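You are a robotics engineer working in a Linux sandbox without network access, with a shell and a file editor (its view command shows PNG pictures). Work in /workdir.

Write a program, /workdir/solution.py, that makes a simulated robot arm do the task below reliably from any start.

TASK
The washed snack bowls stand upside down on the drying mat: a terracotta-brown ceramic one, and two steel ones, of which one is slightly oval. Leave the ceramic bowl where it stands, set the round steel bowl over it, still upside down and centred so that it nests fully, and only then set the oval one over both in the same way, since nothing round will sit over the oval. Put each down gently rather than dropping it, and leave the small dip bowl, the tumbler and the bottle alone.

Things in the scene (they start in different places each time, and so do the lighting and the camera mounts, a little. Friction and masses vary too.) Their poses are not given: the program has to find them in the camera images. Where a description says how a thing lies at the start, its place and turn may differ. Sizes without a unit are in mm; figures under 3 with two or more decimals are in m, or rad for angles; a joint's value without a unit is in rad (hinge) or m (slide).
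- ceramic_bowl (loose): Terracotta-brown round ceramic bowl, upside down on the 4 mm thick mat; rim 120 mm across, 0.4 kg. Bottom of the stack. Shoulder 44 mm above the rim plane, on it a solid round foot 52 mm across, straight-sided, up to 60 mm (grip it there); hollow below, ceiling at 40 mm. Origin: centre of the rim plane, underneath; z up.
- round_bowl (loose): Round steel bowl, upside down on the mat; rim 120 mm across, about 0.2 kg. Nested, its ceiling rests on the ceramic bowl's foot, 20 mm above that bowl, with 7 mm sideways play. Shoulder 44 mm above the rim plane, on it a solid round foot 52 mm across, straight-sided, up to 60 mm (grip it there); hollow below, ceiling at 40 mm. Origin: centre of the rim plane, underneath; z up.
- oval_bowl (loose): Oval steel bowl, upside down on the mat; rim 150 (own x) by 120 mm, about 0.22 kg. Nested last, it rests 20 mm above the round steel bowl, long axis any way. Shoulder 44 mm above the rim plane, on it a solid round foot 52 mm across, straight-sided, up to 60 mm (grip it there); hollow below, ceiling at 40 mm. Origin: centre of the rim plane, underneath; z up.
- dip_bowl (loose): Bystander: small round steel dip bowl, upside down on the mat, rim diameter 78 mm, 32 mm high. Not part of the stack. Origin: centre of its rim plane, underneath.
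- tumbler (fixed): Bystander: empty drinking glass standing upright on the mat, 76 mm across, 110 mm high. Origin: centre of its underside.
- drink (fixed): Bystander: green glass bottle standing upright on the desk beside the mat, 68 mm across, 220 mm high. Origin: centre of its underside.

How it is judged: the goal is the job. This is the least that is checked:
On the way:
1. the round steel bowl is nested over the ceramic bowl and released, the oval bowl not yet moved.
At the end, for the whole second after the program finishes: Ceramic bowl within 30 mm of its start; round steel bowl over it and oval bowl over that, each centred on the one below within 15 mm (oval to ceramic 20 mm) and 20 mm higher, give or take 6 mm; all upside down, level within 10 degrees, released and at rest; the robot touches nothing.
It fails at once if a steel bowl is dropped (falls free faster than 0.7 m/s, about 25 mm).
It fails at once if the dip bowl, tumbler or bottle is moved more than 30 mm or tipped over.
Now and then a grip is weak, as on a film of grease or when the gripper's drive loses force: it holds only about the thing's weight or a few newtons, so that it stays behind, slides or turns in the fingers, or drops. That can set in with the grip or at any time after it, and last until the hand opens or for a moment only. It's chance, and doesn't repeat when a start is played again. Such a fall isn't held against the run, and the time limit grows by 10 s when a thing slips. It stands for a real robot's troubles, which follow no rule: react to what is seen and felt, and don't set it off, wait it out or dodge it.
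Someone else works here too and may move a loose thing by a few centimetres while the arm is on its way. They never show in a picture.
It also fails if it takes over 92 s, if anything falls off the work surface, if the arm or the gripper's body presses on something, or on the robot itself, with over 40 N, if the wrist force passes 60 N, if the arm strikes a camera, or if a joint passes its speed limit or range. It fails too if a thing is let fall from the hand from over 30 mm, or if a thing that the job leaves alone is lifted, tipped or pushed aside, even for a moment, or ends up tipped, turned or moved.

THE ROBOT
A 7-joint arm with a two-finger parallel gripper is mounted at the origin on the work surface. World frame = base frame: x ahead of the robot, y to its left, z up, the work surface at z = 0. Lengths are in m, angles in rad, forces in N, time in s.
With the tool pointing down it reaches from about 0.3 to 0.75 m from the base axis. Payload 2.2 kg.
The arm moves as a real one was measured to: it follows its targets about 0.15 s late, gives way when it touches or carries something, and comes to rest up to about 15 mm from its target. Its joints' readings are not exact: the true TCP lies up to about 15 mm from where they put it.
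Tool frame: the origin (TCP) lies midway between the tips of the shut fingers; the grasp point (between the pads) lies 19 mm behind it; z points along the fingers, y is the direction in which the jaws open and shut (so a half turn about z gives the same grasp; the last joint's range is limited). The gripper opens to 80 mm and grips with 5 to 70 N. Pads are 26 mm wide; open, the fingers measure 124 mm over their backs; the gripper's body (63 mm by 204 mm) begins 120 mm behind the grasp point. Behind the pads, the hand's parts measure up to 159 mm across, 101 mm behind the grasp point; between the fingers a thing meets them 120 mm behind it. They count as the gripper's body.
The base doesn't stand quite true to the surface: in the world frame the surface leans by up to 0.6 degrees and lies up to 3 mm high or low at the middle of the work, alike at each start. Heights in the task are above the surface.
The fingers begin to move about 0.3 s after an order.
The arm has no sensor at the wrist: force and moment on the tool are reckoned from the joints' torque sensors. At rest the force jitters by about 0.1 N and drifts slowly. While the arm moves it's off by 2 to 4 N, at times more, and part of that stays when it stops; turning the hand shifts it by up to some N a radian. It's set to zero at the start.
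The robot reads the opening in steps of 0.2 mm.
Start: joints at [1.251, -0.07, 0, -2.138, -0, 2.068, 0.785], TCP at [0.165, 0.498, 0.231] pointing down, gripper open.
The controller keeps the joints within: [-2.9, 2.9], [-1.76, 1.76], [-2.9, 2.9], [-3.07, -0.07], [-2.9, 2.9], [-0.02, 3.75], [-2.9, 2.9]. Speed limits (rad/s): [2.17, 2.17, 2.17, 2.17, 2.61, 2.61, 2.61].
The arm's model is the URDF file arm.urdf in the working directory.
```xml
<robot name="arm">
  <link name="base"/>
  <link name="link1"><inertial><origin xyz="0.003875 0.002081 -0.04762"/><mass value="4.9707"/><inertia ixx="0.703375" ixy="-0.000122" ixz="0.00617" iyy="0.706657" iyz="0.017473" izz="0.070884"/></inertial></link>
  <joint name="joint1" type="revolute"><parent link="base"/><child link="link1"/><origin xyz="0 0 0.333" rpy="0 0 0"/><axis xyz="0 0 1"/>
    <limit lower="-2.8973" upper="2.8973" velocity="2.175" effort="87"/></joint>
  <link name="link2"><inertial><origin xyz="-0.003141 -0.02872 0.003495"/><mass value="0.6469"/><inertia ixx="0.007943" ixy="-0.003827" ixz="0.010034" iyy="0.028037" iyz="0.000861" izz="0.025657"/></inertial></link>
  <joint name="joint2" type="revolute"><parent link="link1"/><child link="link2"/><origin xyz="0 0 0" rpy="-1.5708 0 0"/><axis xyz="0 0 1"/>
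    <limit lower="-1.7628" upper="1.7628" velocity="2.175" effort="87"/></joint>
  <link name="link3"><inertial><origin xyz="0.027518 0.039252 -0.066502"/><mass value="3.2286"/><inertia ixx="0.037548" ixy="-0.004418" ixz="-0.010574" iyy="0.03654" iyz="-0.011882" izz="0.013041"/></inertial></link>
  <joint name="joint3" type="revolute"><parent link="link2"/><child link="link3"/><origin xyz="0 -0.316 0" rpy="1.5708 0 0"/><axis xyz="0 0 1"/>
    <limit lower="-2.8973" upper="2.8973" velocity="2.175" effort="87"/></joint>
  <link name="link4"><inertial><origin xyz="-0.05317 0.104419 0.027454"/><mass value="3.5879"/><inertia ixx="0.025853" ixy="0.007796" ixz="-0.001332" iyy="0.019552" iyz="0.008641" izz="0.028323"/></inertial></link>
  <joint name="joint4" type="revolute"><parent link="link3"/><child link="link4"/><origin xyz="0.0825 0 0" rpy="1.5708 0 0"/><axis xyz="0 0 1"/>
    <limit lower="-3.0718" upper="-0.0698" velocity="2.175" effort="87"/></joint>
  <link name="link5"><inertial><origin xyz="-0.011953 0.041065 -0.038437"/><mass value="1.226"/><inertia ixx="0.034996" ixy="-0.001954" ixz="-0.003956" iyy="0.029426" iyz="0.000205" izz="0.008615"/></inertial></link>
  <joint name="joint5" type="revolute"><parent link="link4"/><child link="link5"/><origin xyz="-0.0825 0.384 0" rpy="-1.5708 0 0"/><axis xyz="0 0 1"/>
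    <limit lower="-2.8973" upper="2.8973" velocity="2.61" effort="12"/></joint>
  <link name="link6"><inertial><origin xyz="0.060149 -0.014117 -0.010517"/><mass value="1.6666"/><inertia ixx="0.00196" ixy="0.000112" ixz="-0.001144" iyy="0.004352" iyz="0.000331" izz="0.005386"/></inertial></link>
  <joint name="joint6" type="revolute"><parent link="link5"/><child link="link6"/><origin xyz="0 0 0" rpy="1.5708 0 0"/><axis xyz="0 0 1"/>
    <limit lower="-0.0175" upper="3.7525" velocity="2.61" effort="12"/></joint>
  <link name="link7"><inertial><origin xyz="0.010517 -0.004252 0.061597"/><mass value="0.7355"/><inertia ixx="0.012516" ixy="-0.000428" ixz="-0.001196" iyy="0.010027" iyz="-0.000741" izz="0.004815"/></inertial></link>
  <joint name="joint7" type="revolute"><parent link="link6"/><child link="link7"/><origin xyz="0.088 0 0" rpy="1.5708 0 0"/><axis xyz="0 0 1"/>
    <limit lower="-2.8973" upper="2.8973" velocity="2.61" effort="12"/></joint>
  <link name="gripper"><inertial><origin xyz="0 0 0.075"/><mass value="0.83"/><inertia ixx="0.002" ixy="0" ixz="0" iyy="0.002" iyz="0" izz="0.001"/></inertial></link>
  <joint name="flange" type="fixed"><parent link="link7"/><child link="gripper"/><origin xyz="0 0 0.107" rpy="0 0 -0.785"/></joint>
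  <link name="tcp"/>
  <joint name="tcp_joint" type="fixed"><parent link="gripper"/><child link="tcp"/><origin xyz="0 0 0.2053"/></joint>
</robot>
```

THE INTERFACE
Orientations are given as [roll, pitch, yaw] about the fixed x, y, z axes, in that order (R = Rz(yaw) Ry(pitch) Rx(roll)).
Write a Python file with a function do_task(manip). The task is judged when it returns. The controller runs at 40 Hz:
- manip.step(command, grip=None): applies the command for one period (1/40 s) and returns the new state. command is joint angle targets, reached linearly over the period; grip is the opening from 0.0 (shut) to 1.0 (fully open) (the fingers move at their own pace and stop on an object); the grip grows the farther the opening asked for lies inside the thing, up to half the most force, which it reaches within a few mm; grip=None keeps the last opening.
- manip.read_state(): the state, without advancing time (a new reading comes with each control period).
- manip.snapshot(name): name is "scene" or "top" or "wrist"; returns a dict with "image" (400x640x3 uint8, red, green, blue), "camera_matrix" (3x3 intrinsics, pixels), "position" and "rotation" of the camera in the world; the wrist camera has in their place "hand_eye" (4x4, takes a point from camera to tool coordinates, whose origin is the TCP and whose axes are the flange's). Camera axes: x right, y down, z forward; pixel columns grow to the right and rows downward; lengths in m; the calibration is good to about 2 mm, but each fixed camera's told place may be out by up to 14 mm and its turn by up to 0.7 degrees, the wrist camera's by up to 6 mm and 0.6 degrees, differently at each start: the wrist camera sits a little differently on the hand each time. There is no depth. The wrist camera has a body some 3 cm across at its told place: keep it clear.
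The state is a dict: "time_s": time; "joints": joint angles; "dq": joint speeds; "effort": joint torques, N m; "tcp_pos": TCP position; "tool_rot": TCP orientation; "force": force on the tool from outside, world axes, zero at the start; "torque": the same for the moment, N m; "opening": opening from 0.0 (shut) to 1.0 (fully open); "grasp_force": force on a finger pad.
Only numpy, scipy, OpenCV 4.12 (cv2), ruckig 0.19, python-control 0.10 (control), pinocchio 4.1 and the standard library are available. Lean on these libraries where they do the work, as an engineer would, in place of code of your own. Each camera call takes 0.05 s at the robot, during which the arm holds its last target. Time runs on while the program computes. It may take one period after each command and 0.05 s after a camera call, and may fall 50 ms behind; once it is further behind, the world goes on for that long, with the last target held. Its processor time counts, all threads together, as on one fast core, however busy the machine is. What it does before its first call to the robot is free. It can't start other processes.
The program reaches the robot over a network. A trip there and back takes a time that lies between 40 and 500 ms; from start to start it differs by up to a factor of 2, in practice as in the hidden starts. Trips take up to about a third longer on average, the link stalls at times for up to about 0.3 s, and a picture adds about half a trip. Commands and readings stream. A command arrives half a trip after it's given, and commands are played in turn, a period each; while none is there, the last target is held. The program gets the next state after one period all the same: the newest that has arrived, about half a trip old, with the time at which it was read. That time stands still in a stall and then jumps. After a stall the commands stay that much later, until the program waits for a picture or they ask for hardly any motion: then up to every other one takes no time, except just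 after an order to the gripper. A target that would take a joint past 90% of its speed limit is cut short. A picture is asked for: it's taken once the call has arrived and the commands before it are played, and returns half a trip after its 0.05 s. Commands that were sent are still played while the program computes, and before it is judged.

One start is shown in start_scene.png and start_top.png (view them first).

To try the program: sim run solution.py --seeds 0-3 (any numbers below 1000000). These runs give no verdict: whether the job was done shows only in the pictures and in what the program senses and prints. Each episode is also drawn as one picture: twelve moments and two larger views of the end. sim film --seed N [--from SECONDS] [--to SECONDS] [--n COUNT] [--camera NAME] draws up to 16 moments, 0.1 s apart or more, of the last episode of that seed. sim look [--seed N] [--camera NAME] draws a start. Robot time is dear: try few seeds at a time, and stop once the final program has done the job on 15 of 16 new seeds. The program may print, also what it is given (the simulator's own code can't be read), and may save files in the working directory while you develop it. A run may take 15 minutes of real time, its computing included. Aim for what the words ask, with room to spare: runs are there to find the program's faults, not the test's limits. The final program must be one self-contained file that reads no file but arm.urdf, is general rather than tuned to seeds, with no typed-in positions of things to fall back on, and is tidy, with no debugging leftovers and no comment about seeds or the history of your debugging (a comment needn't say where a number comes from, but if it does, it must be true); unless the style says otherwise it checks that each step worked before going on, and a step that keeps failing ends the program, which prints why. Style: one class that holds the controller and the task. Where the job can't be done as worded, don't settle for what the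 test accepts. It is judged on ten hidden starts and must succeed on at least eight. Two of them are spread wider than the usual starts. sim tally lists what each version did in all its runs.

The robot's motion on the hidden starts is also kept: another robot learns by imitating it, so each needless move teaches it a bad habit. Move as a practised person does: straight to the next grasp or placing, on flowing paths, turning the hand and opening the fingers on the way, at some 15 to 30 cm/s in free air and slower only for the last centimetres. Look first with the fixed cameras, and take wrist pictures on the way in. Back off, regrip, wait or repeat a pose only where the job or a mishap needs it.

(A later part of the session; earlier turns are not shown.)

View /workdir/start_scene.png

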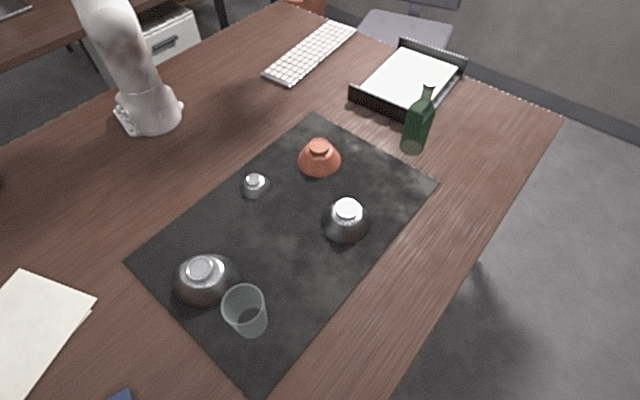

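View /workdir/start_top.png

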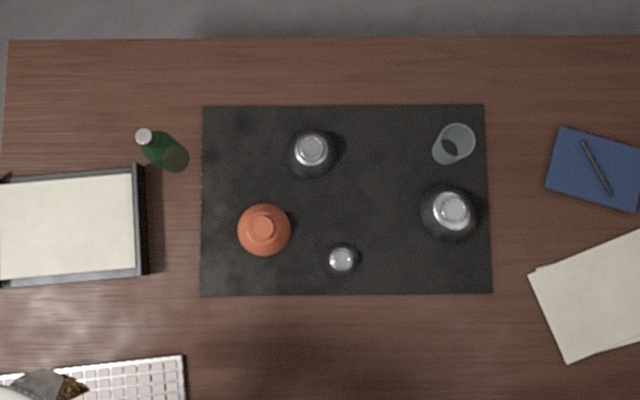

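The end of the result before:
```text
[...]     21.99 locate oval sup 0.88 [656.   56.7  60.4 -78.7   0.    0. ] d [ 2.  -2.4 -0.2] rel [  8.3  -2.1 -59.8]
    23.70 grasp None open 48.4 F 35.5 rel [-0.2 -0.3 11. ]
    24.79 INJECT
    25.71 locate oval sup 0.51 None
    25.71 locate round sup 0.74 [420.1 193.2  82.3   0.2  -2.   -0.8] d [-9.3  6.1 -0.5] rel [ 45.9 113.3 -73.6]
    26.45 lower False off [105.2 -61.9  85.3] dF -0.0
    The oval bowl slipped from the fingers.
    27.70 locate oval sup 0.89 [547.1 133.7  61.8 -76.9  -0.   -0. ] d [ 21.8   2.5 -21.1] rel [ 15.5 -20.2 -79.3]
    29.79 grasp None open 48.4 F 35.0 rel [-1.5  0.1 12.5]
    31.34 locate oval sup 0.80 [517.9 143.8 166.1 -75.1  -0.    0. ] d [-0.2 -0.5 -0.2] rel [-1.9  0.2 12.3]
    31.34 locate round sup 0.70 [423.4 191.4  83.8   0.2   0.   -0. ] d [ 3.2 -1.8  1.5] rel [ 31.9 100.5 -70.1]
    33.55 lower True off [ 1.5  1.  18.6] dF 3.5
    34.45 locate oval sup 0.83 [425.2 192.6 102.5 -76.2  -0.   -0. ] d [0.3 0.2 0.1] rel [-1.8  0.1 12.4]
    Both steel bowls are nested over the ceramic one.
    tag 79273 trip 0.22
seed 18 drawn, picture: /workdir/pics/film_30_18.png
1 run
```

```bash
cd /workdir; PYTHONPATH=dev python3 - <<'E'
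from p import patch
patch([
("            self.bowls[name] = held = held if seen is None else seen\n","            if seen is not None and np.linalg.norm((seen - held)[:3]) < 0.02:\n                held = seen\n            self.bowls[name] = held\n"),
('''> 0.17:
                trouble = f"the {base} bowl does not stand level"''','''> 0.17 or abs(target[2] - self.bowls[base][2]) > 0.014:
                trouble = f"the {base} bowl is not level or not at its height"
                stand_off += 0.025'''),
])
E
sed -n 1,305p solution.py; awk 'length>120' solution.py; sim run solution.py --seeds 1000-1007
```

```text
"""Nest the round and then the oval steel bowl, upside down, over the ceramic one.

The top camera gives the layout. One wrist picture on the way in to each grasp or
placing gives the bowls relative to the hand, by fitting their edges; the fingers in
that picture correct the camera's mount. A bowl is lowered until it is felt to rest.

A pose is [x, y, z, yaw, tilt about x, tilt about y] of a frame whose z points up.
Its origin is the TCP for the hand and the middle of the foot's top for a bowl.
"""
from collections import deque
from itertools import product
from types import SimpleNamespace

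import cv2
import numpy as np
import pinocchio as pin
import ruckig

DT = 1 / 40
UP = np.array([0., 0, 1, 0, 0, 0])
FLIP = np.diag([1., -1, -1, 1])         # between the tool frame and the z-up hand frame
TRIES = 4

# Things (m).
SURFACE = -0.003                        # the desk's height, as measured with the wrist camera
MAT = 0.004
BOWL_HEIGHT = 0.060
STANDING = SURFACE + MAT + BOWL_HEIGHT   # top of a bowl that stands on the mat
FOOT_HEIGHT = 0.016
FOOT_WIDTH = 0.052
NEST_RISE = 0.020
STRETCH = {"ceramic": 1.0, "round": 1.0, "oval": 1.25}
TURNS = {"ceramic": np.zeros(1), "round": np.zeros(1), "oval": np.arange(-3, 4) * np.pi / 7}
TUMBLER = (0.038, 0.114)                # radius, top
BOTTLE = (0.034, 0.220)

# Hand (m).
FULL_OPENING = 0.080
SQUEEZE = 0.032
EMPTY = 0.040                           # the soft fingers read 43 to 49 mm on a foot
GRIP_DEPTH = 0.012                      # fingertips below the top of the foot
LOOK_HEIGHT = 0.060                     # fingertips above the foot for the grasp picture
LOOK_BACK = 0.010                       # and behind it, so that they hide little
LOOK_DISTANCE = 0.110                   # short of the stack, so the held bowl hides little
CARRY_GAP = 0.024                       # carried rim above the stack
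HAND_DISCS = np.array([                 # x, y, radius, underside above the TCP
    [0, .045, .020, 0], [0, -.045, .020, 0], [0, .050, .032, .10], [0, -.050, .032, .10],
    [0, .070, .040, .135], [0, -.070, .040, .135], [.085, 0, .050, .16]])
BOWL_DISC = [0, 0, .075, -.05]

# Arm model, roughly fitted to recorded motion; used only as feed-forward.
FLANGE_STIFFNESS = np.diag([740., 740, 740, 16, 16, 16])
FLANGE_DAMPING = np.diag([38., 38, 38, 1.8, 1.8, 1.8])
JOINT_STIFFNESS = np.diag([36., 26, 45, 20, 35, 24, 9])
JOINT_DAMPING = np.diag([3.3, 5.7, 5, 4.8, 3, 2, 1])
FRICTION = np.array([0.9, 1.42, 0, 0.6, 0.7, 0.84, 0.36])
HAND_LOAD, BOWL_LOAD = 1.6, 2.1
MOVING_JOINTS = [0, 1, 3, 4, 5, 6]
# True minus read joint angles, fitted so that wrist pictures from different poses agree.
JOINT_OFFSETS = np.array([0.0005, 0.0078, 0.0069, -0.0056, 0.0286, -0.0061, 0.0113])

# How an outline shows: any step, brighter inside, a bright line, more orange inside.
STEP, FALL, RIDGE, TINT = range(4)
MIN_SUPPORT, GOOD_SUPPORT = 0.50, 0.64  # share of a fitted outline that lies on edges


class BowlStacker:
    """The controller and the task."""

    def __init__(self, manip):
        cv2.setNumThreads(1)
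        self.model = pin.buildModelFromUrdf("arm.urdf")
        self.data = self.model.createData()
        self.tcp = self.model.getFrameId("tcp")
        self.flange = self.model.getFrameId("gripper")
        self.manip = manip
        self.receive(manip.read_state())
        self.joints = self.state["joints"] + JOINT_OFFSETS
        self.ref = self.pose(self.hand)
        self.trail = deque([self.ref] * 80, maxlen=80)      # past references, newest first
        self.pushes = deque([0.0], maxlen=4)                # latest upward forces
        self.sliding = np.zeros(7)                          # -1..1, each joint's way of travel
        self.speeds = np.zeros(7)
        self.command = self.joints.copy()
        self.trim = np.zeros(3)
        self.trip = self.stall = self.silence = 0.0
        self.jaws = FULL_OPENING
        self.holding = False
        self.mounts = []                                    # estimates of the camera's offset
        self.bowls = {}
        self.told_apart = False                             # round from oval, by the wrist camera
        self.obstacles = []                                 # x, y, radius, top

    # ------------------------------------------------------------------ task

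    def run(self):
        try:
            self.survey()
            self.stack("round", "ceramic")
            self.stack("oval", "round")
        except RuntimeError as error:
            print(f"Stopped: {error}.")
        else:
            print("Both steel bowls are nested over the ceramic one.")
        if not self.holding:
            self.follow(self.blend((0.07 * UP, 0.2, 0)))
            self.hold(0.2)

    def stack(self, name, base):
        """Put one bowl over another, starting afresh from a picture after a mishap."""
        self.approach(name, base)
        if base == "ceramic":           # all still stand on the mat, whose height is now known
            for pose in self.bowls.values():
                pose[2] = self.bowls[name][2]
        for _ in range(TRIES):
            trouble = self.grasp(name) or self.place(name, base)
            if not trouble:
                return
            print(f"The {name} bowl {trouble}.")
            self.let_go()
            self.trim = np.zeros(3)     # an unplanned contact winds it up
            self.approach(name, base)
            if self.nested(name, base):
                return
        raise RuntimeError(f"after {TRIES} tries the {name} bowl still {trouble}")

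    def approach(self, name, base):
        """Go over a bowl and find it with the wrist camera, from higher up if need be."""
        for height, back, reach in ((LOOK_HEIGHT, LOOK_BACK, 0.08), (0.14, 0.10, 0.14), (0.22, 0.02, 0.22)):
            self.hover(name, base, height, back)
            view = self.look(calibrate=True)
            pose = self.locate(view, name, self.bowls[name], reach)
            swapped = pose is None and not self.told_apart and self.swap_if_oval(view, reach)
            if pose is not None:
                self.bowls[name] = pose
            rough = pose is not None and (height > LOOK_HEIGHT or np.linalg.norm((pose - self.ref)[4:]) > 0.2)
            if swapped or rough:
                self.hover(name, base, LOOK_HEIGHT, LOOK_BACK)
                pose = self.locate(self.look(calibrate=True), name, self.bowls[name], 0.08)
            if pose is not None:
                self.bowls[name], self.told_apart = pose, True
                return
        raise RuntimeError(f"the {name} bowl is nowhere to be seen with its foot up")

    def swap_if_oval(self, view, reach):
        """Exchange the steel bowls' names if the one taken for round is oval from close by."""
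        known = self.bowls
        self.bowls = {**known, "round": known["oval"], "oval": known["round"]}
        pose = self.locate(view, "oval", known["round"], reach)
        self.told_apart = pose is not None
        self.bowls = {**self.bowls, "oval": pose} if self.told_apart else known
        return self.told_apart

    def hover(self, name, base, height, back):
        """Travel to face a bowl's foot, with the hand already turned to suit the carry."""
        bowl = self.bowls[name]
        onward = self.bearing(self.bowls[base] - bowl)
        options = []
        for yaw in self.yaws(bowl):
            foot = np.r_[bowl[:3], yaw, self.real_tilt(bowl)]
            stop = foot + np.r_[self.frame(foot)[:3, :3] @ [-back, 0, height], 0, 0, 0]
            later_turn = max(0, abs(self.wrap(yaw - onward)) - 1.2)
            options.append((stop, foot - GRIP_DEPTH * UP, 0.08 * later_turn))
        self.travel(options, max(pose[2] for pose in self.bowls.values()) + 0.035)

    def grasp(self, name):
        """Take a bowl by its foot. Returns what went wrong, if anything."""
        bowl = self.bowls[name]
        goal = np.r_[bowl[:3], self.ref[3], self.real_tilt(bowl)]
        if abs(goal[2] - STANDING) < 0.008 and not goal[4:].any():
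            goal[2] = (goal[2] + STANDING) / 2          # depth is what one picture tells worst
        axis = np.r_[self.frame(goal)[:3, 2], 0, 0, 0]
        shift = goal - self.ref
        descent = (shift @ axis) * axis
        path = self.blend((shift - descent, 0.2, 0.02), (descent, 0.15, 0.025), (-GRIP_DEPTH * axis, 0.05, 0))
        limit = self.push() + 10
        clear = self.follow(path[:-8], lambda: self.push() > limit)
        if clear:
            self.jaws = SQUEEZE         # the fingers start late: just after the hand arrives
            self.follow(path[-8:], lambda: self.push() > limit)
            self.hold(1.5, lambda: self.push() > limit or self.opening() < 0.076)
            clear = self.opening() < 0.076
        if not clear:
            return "was in the way of the fingers"
        self.hold(1.2, lambda: self.opening() < (FOOT_WIDTH if self.state["grasp_force"] > 20 else EMPTY),
                  free=False)
        if not EMPTY < self.opening() < FOOT_WIDTH + 0.003:
            return "was not caught by its foot"
        if self.state["grasp_force"] < 15:
            return "was gripped too weakly"
        self.holding = True
        return None

    def place(self, name, base):
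        """Carry the held bowl over and set it down. Returns what went wrong, if anything."""
        stand_off = 0.0
        for _ in range(TRIES):
            in_hand = np.linalg.inv(self.hand) @ self.frame(self.bowls[name])
            if not self.carry(base, stand_off):
                return self.note_loss(name, in_hand)
            view = self.look()
            if self.lost():
                return self.note_loss(name, in_hand)
            held = self.pose(self.hand @ in_hand)
            seen = self.locate(view, name, held, 0.016)
            if seen is not None and np.linalg.norm((seen - held)[:3]) < 0.02:
                held = seen
            self.bowls[name] = held
            in_hand = np.linalg.inv(self.hand) @ self.frame(held)
            self.hide(view, self.bowl_shape(name).points, self.frame(held))
            target = self.locate(view, base, self.bowls[base], 0.08 + stand_off)
            if target is None:
                trouble = f"the {base} bowl is not to be seen"
                stand_off += 0.025
                continue
            if np.linalg.norm(target[4:]) > 0.17 or abs(target[2] - self.bowls[base][2]) > 0.014:
                trouble = f"the {base} bowl is not level or not at its height"
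                stand_off += 0.025
                continue
            self.bowls[base] = target
            seated = self.lower(held, in_hand, target)
            if self.lost():
                return self.note_loss(name, in_hand)
            self.bowls[name] = self.pose(self.hand @ in_hand)
            if seated:
                return self.release(name, base)
            trouble = f"the {name} bowl does not seat on the {base} one"
            print(f"Looking again: {trouble}.")
        raise RuntimeError(trouble)

    def carry(self, base, stand_off):
        """Lift and travel to just short of the stack, where the wrist camera sees it."""
        target = self.bowls[base]
        height = target[2] + CARRY_GAP + BOWL_HEIGHT - GRIP_DEPTH
        direct = self.bearing(target - self.ref)
        options = []
        for yaw, swerve in product(self.yaws(target), (0, -0.6, 0.6)):
            way_in = yaw + np.clip(self.wrap(direct + swerve - yaw), -1.3, 1.3)
            over = np.r_[target[:2], height, yaw, 0, 0]
            options.append((over - (LOOK_DISTANCE + stand_off) * self.heading(way_in) + stand_off * UP,
                            over - (CARRY_GAP + BOWL_HEIGHT - NEST_RISE) * UP, 0))
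        return self.travel(options, height)

    def lower(self, held, in_hand, target):
        """Centre the held bowl and lower it until it bears. True if it does so where it nests."""
        goal = np.r_[target[:3], self.ref[3], self.ref[4:] - self.real_tilt(held)] + NEST_RISE * UP
        goal[:3] -= self.frame(goal)[:3, :3] @ in_hand[:3, 3]
        shift = goal - self.ref
        unloaded = deque([self.push()], maxlen=16)      # the reading shifts when the arm moves

        def gap():
            return self.hand[2, 3] - goal[2]

        def stop():
            far = gap() > 0.007
            if far:
                unloaded.append(self.push())
            return self.lost() or self.push() - np.median(unloaded) > (7 if far else 3.5)

        path = self.blend((shift * (1 - UP), 0.22, 0.035), ((shift[2] + 0.012) * UP, 0.12, 0.016),
                          (-0.020 * UP, 0.03, 0))
        bears = (not self.follow(path, stop)
                 or not self.hold(self.trip + 0.1, stop, free=False)
                 or not self.follow(self.blend((-0.016 * UP, 0.015, 0)), stop, free=False))
        pushed_aside = np.linalg.norm(self.hand[:2, 3] - goal[:2]) > 0.005
        return bears and -0.016 < gap() < 0.010 and not pushed_aside

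    def release(self, name, base):
        """Open the hand, and see from there whether the bowl is nested."""
        self.jaws, self.holding = FULL_OPENING, False
        self.ease(0.45)
        pose = self.locate(self.look(settle=0), name, self.bowls[name], 0.02)
        self.let_go()
        if pose is None:
            return "was not seen after the release"
        self.bowls[name] = pose
        return None if self.nested(name, base) else "did not nest"

    def let_go(self):
        self.jaws, self.holding = FULL_OPENING, False
        if self.state["grasp_force"] > 3 and self.hold(2.0, lambda: self.opening() > 0.06
                                                       and self.state["grasp_force"] < 20, free=False):
            self.holding = True
            raise RuntimeError("the hand does not open")

    def note_loss(self, name, in_hand):
        """Expect a lost bowl below where the fingers were found empty: on the mat or another bowl."""
        pose = self.pose(self.hand @ in_hand)
        height = max((other[2] + NEST_RISE for key, other in self.bowls.items()
                      if key != name and np.linalg.norm((other - pose)[:2]) < 0.12),
                     default=self.bowls["ceramic"][2])
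        self.bowls[name] = np.r_[pose[:2], height, pose[3], 0, 0]
        self.jaws, self.holding = FULL_OPENING, False
        self.brake()
        return "slipped from the fingers"

    def nested(self, name, base):
        offset = self.bowls[name] - self.bowls[base]
        return (np.linalg.norm(offset[:2]) < 0.013 and abs(offset[2] - NEST_RISE) < 0.007
                and np.linalg.norm(self.bowls[name][4:]) < 0.11)

    # ------------------------------------------------------------------ routes

    def yaws(self, place):
        """Hand yaws at a place that keep the last joint well inside its range."""
seed 1000: ran (24.85 s, 0.76 s of it while the program computed)
  peaks (forces smoothed over 0.04 s; joint_speed as a share of its limit): {'wrist_N': 7.04, 'joint_speed': 0.3}; upsets: ['round_bowl was moved 30 mm at 2.9 s']
  printed:
    Both steel bowls are nested over the ceramic one.
seed 1001: ran (21.3 s, 0.74 s of it while the program computed)
  peaks (forces smoothed over 0.04 s; joint_speed as a share of its limit): {'wrist_N': 9.23, 'joint_speed': 0.3}; upsets: ['round_bowl was moved 31 mm at 2.3 s']
  printed:
    Both steel bowls are nested over the ceramic one.
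seed 1002: ran (21.99 s, 0.78 s of it while the program computed)
  peaks (forces smoothed over 0.04 s; joint_speed as a share of its limit): {'wrist_N': 7.79, 'joint_speed': 0.64}
  printed:
    Both steel bowls are nested over the ceramic one.
seed 1003: ran (23.74 s, 0.78 s of it while the program computed)
  peaks (forces smoothed over 0.04 s; joint_speed as a share of its limit): {'wrist_N': 6.82, 'joint_speed': 0.29}; upsets: ['round_bowl was moved 34 mm at 2.7 s']
  printed:
    Both steel bowls are nested over the ceramic one.
seed 1004: ran (22.16 s, 0.74 s of it while the program computed)
  peaks (forces smoothed over 0.04 s; joint_speed as a share of its limit): {'wrist_N': 13.25, 'joint_speed': 0.5}; upsets: ['round_bowl was moved 32 mm at 2.5 s']
  printed:
    Both steel bowls are nested over the ceramic one.
seed 1005: ran (23.28 s, 0.74 s of it while the program computed)
  peaks (forces smoothed over 0.04 s; joint_speed as a share of its limit): {'wrist_N': 7.42, 'joint_speed': 0.33}
  printed:
    Both steel bowls are nested over the ceramic one.
seed 1006: ran (24.57 s, 1.04 s of it while the program computed)
  peaks (forces smoothed over 0.04 s; joint_speed as a share of its limit): {'wrist_N': 10.85, 'joint_speed': 0.54}; upsets: ['round_bowl was moved 27 mm at 3.3 s']
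  printed:
    Both steel bowls are nested over the ceramic one.
seed 1007: ran (23.55 s, 0.76 s of it while the program computed)
  peaks (forces smoothed over 0.04 s; joint_speed as a share of its limit): {'wrist_N': 9.19, 'joint_speed': 0.41}; upsets: ['round_bowl was moved 19 mm at 3.0 s']
  printed:
    Both steel bowls are nested over the ceramic one.
seed 1000 drawn, picture: /workdir/pics/film_38_1000.png
seed 1001 drawn, picture: /workdir/pics/film_38_1001.png
seed 1002 drawn, picture: /workdir/pics/film_38_1002.png
seed 1003 drawn, picture: /workdir/pics/film_38_1003.png
seed 1004 drawn, picture: /workdir/pics/film_38_1004.png
seed 1005 drawn, picture: /workdir/pics/film_38_1005.png
seed 1006 drawn, picture: /workdir/pics/film_38_1006.png
seed 1007 drawn, picture: /workdir/pics/film_38_1007.png
8 run
```

```bash
cd /workdir; sim run solution.py --seeds 1008-1015 | grep -v drawn; python3 - <<'E'
import cv2,glob,numpy as np
T=[]
for s in range(1000,1016):
    a=cv2.imread(glob.glob(f'pics/film_*_{s}.png')[0]);t=np.hstack([a[:225,:300],a[450:675,900:],cv2.resize(a[675:,:600],(300,225),interpolation=cv2.INTER_AREA)]);cv2.putText(t,str(s),(5,215),0,.7,(0,0,255),2);T.append(t)
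cv2.imwrite('pics/a.png',np.vstack([np.hstack(T[k:k+2]) for k in range(0,16,2)]))
E
sim tally | tail -8
```

View /workdir/pics/a.png

```text
seed 1008: ran (23.5 s, 0.75 s of it while the program computed)
  peaks (forces smoothed over 0.04 s; joint_speed as a share of its limit): {'wrist_N': 7.24, 'joint_speed': 0.47}; upsets: ['round_bowl was moved 19 mm at 2.9 s']
  printed:
    Both steel bowls are nested over the ceramic one.
seed 1009: ran (22.64 s, 0.75 s of it while the program computed)
  peaks (forces smoothed over 0.04 s; joint_speed as a share of its limit): {'wrist_N': 7.25, 'joint_speed': 0.33}; upsets: ['round_bowl was moved 32 mm at 2.1 s']
  printed:
    Both steel bowls are nested over the ceramic one.
seed 1010: ran (23.91 s, 0.76 s of it while the program computed)
  peaks (forces smoothed over 0.04 s; joint_speed as a share of its limit): {'wrist_N': 7.86, 'joint_speed': 0.32}
  printed:
    Both steel bowls are nested over the ceramic one.
seed 1011: ran (23.94 s, 0.73 s of it while the program computed)
  peaks (forces smoothed over 0.04 s; joint_speed as a share of its limit): {'wrist_N': 7.54, 'joint_speed': 0.59}; upsets: ['round_bowl was moved 32 mm at 3.3 s']
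  printed:
    Both steel bowls are nested over the ceramic one.
seed 1012: ran (25.12 s, 1.07 s of it while the program computed)
  peaks (forces smoothed over 0.04 s; joint_speed as a share of its limit): {'wrist_N': 8.05, 'joint_speed': 0.55}
  printed:
    The round bowl was not seen after the release.
    Both steel bowls are nested over the ceramic one.
seed 1013: ran (22.42 s, 0.72 s of it while the program computed)
  peaks (forces smoothed over 0.04 s; joint_speed as a share of its limit): {'wrist_N': 7.1, 'joint_speed': 0.34}; upsets: ['round_bowl was moved 30 mm at 2.7 s']
  printed:
    Both steel bowls are nested over the ceramic one.
seed 1014: ran (22.9 s, 0.73 s of it while the program computed)
  peaks (forces smoothed over 0.04 s; joint_speed as a share of its limit): {'wrist_N': 5.29, 'joint_speed': 0.35}
  printed:
    Both steel bowls are nested over the ceramic one.
seed 1015: ran (21.08 s, 0.72 s of it while the program computed)
  peaks (forces smoothed over 0.04 s; joint_speed as a share of its limit): {'wrist_N': 6.96, 'joint_speed': 0.34}; upsets: ['round_bowl was moved 29 mm at 2.3 s']
  printed:
    Both steel bowls are nested over the ceramic one.
8 run
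version 8, dev/logged.py: 3 runs, on seeds 14-16; peak wrist force 9 N, highest fall 23 mm, largest shift of a thing to be left alone 0 mm
version 9, dev/logged.py: 1 runs, on seeds 16; peak wrist force 6 N, highest fall 24 mm, largest shift of a thing to be left alone 243 mm
version 10, dev/logged.py: 1 runs, on seeds 17; peak wrist force 26 N, highest fall 0 mm, largest shift of a thing to be left alone 0 mm
version 11, dev/logged.py: 1 runs, on seeds 16; peak wrist force 8 N, highest fall 28 mm, largest shift of a thing to be left alone 1 mm
version 12, dev/logged.py: 1 runs, on seeds 17; peak wrist force 20 N, highest fall 0 mm, largest shift of a thing to be left alone 2 mm
version 13, dev/logged.py: 1 runs, on seeds 16; peak wrist force 9 N, highest fall 17 mm, largest shift of a thing to be left alone 0 mm
version 14, dev/logged.py: 1 runs, on seeds 18; peak wrist force 7 N, highest fall 45 mm, largest shift of a thing to be left alone 20 mm
version 15, solution.py as it stands: 16 runs, on seeds 1000-1015; peak wrist force 13 N, highest fall 0 mm, largest shift of a thing to be left alone 0 mm
```

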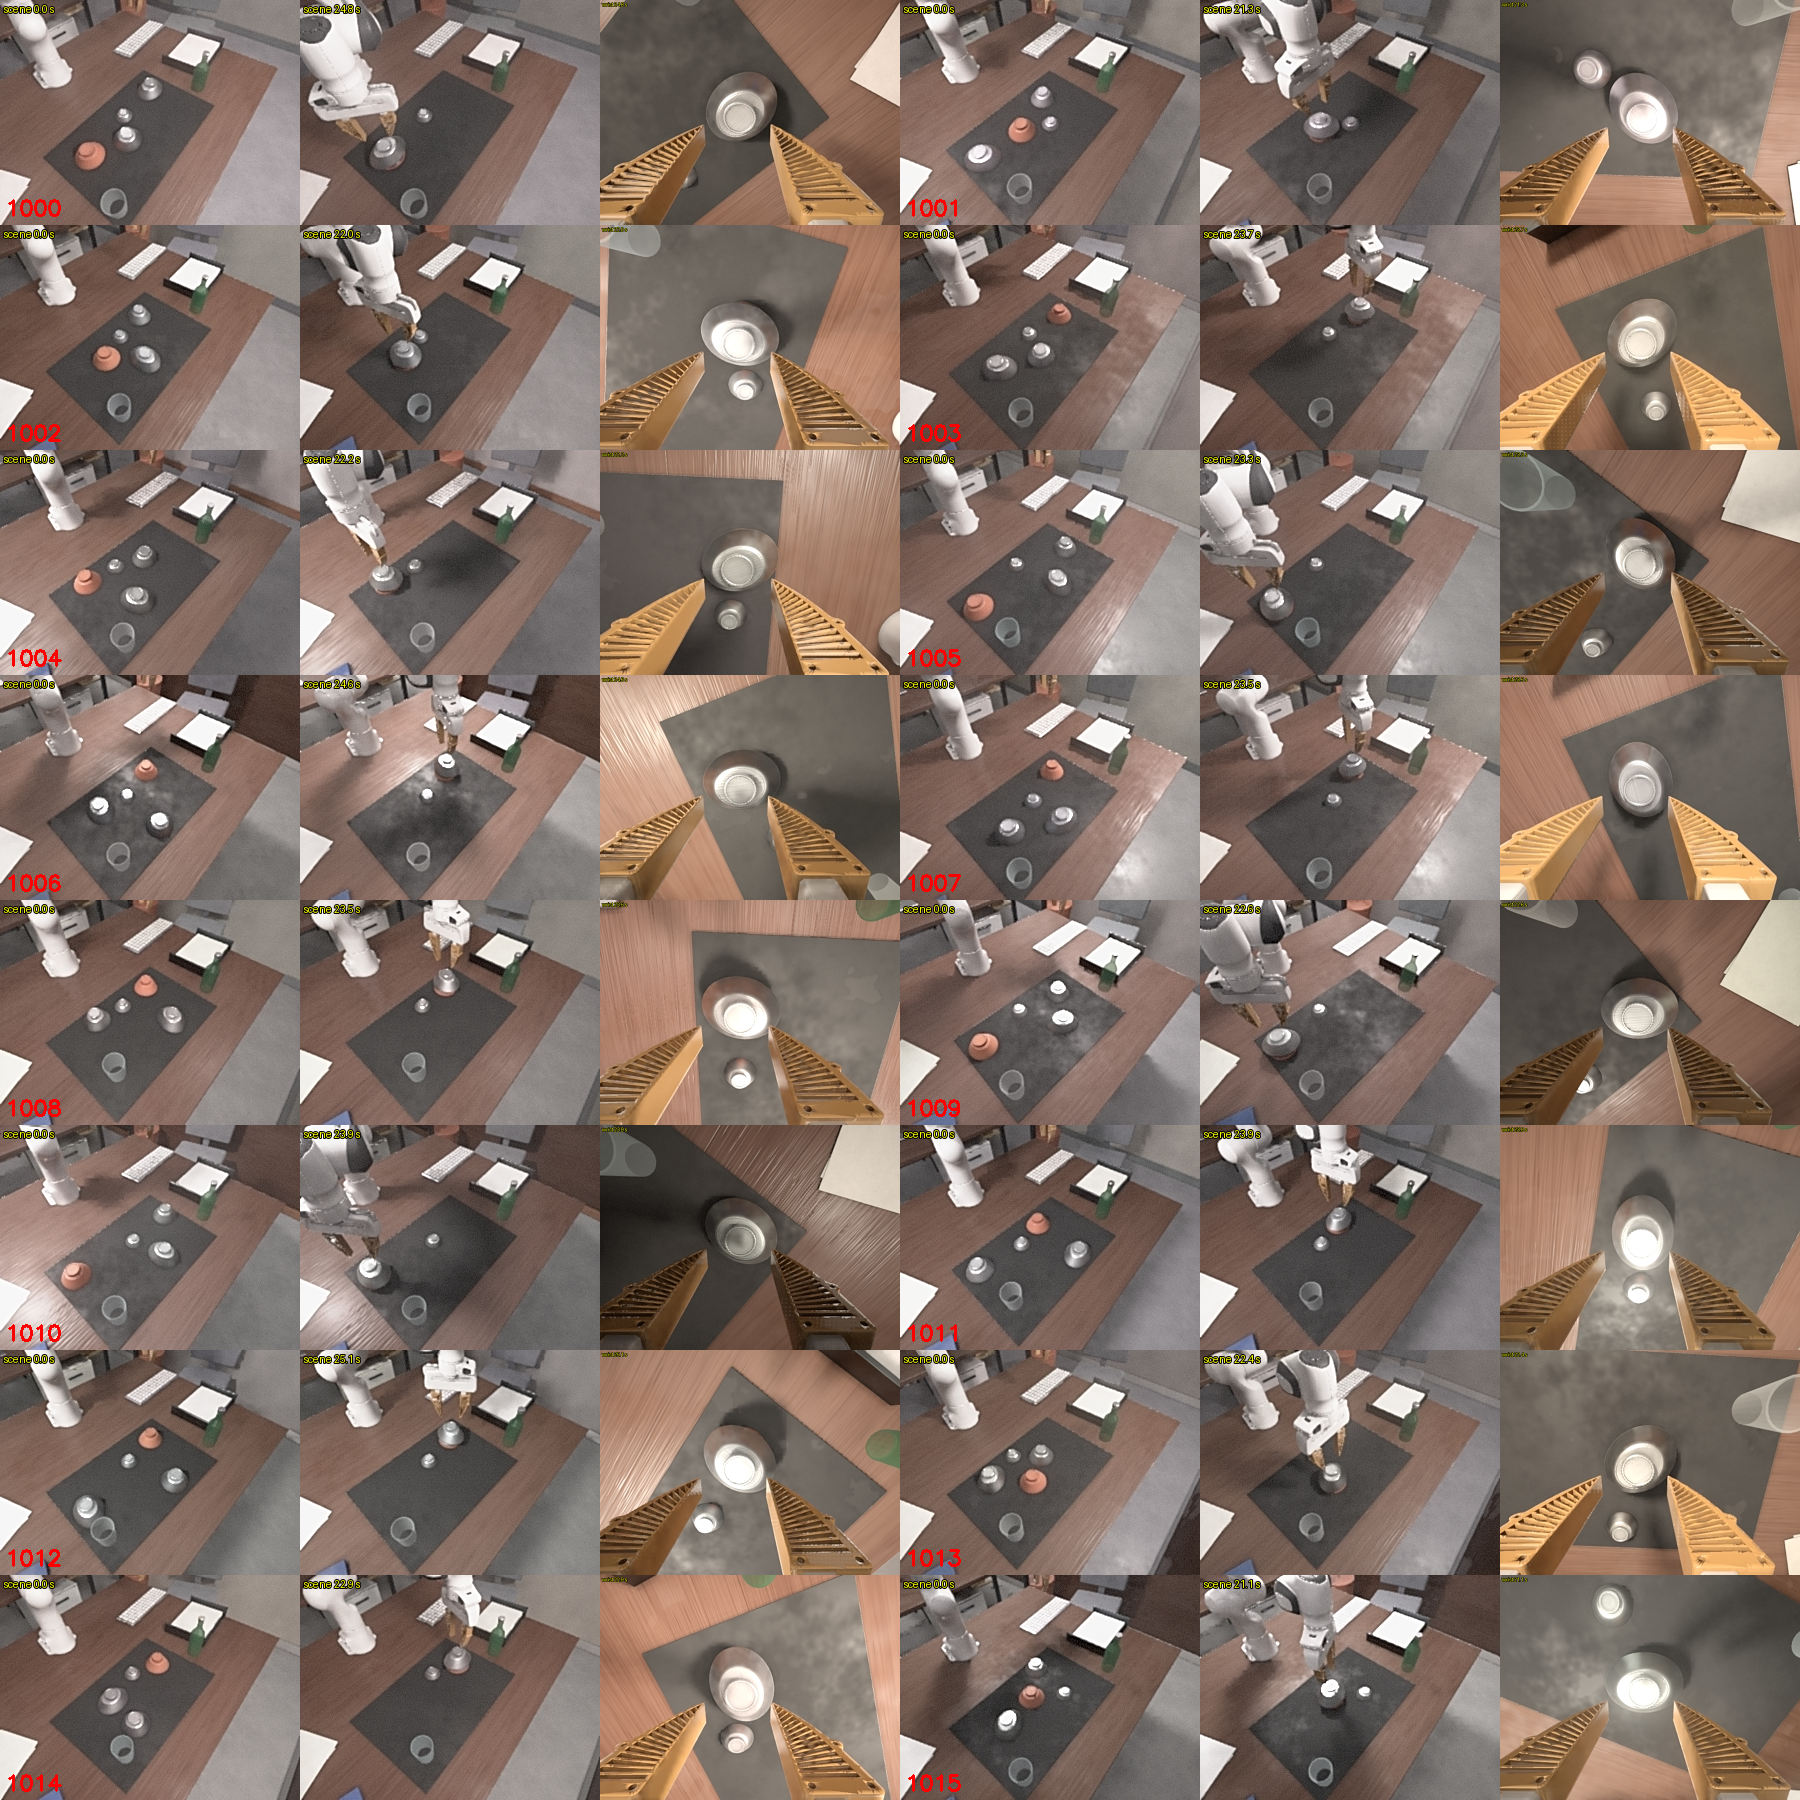

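```bash
cd /workdir; sim tally; grep -nE "^class |^import |^from |open\(|urdf|print\(|seed" solution.py
```

```text
versions 1-3: 8 runs
version 4, dev/logged.py: 4 runs, on seeds 1-4; peak wrist force 10 N, highest fall 0 mm, largest shift of a thing to be left alone 0 mm
version 5, dev/logged.py: 4 runs, on seeds 5-8; peak wrist force 9 N, highest fall 0 mm, largest shift of a thing to be left alone 0 mm
version 6, dev/logged.py: 4 runs, on seeds 9-12; peak wrist force 10 N, highest fall 0 mm, largest shift of a thing to be left alone 0 mm
version 7, dev/logged.py: 1 runs, on seeds 13; peak wrist force 7 N, highest fall 64 mm, largest shift of a thing to be left alone 0 mm
version 8, dev/logged.py: 3 runs, on seeds 14-16; peak wrist force 9 N, highest fall 23 mm, largest shift of a thing to be left alone 0 mm
version 9, dev/logged.py: 1 runs, on seeds 16; peak wrist force 6 N, highest fall 24 mm, largest shift of a thing to be left alone 243 mm
version 10, dev/logged.py: 1 runs, on seeds 17; peak wrist force 26 N, highest fall 0 mm, largest shift of a thing to be left alone 0 mm
version 11, dev/logged.py: 1 runs, on seeds 16; peak wrist force 8 N, highest fall 28 mm, largest shift of a thing to be left alone 1 mm
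version 12, dev/logged.py: 1 runs, on seeds 17; peak wrist force 20 N, highest fall 0 mm, largest shift of a thing to be left alone 2 mm
version 13, dev/logged.py: 1 runs, on seeds 16; peak wrist force 9 N, highest fall 17 mm, largest shift of a thing to be left alone 0 mm
version 14, dev/logged.py: 1 runs, on seeds 18; peak wrist force 7 N, highest fall 45 mm, largest shift of a thing to be left alone 20 mm
version 15, solution.py as it stands: 16 runs, on seeds 1000-1015; peak wrist force 13 N, highest fall 0 mm, largest shift of a thing to be left alone 0 mm
10:from collections import deque
11:from itertools import product
12:from types import SimpleNamespace
14:import cv2
15:import numpy as np
16:import pinocchio as pin
17:import ruckig
67:class BowlStacker:
72:        self.model = pin.buildModelFromUrdf("arm.urdf")
102:            print(f"Stopped: {error}.")
104:            print("Both steel bowls are nested over the ceramic one.")
119:            print(f"The {name} bowl {trouble}.")
228:            print(f"Looking again: {trouble}.")
```

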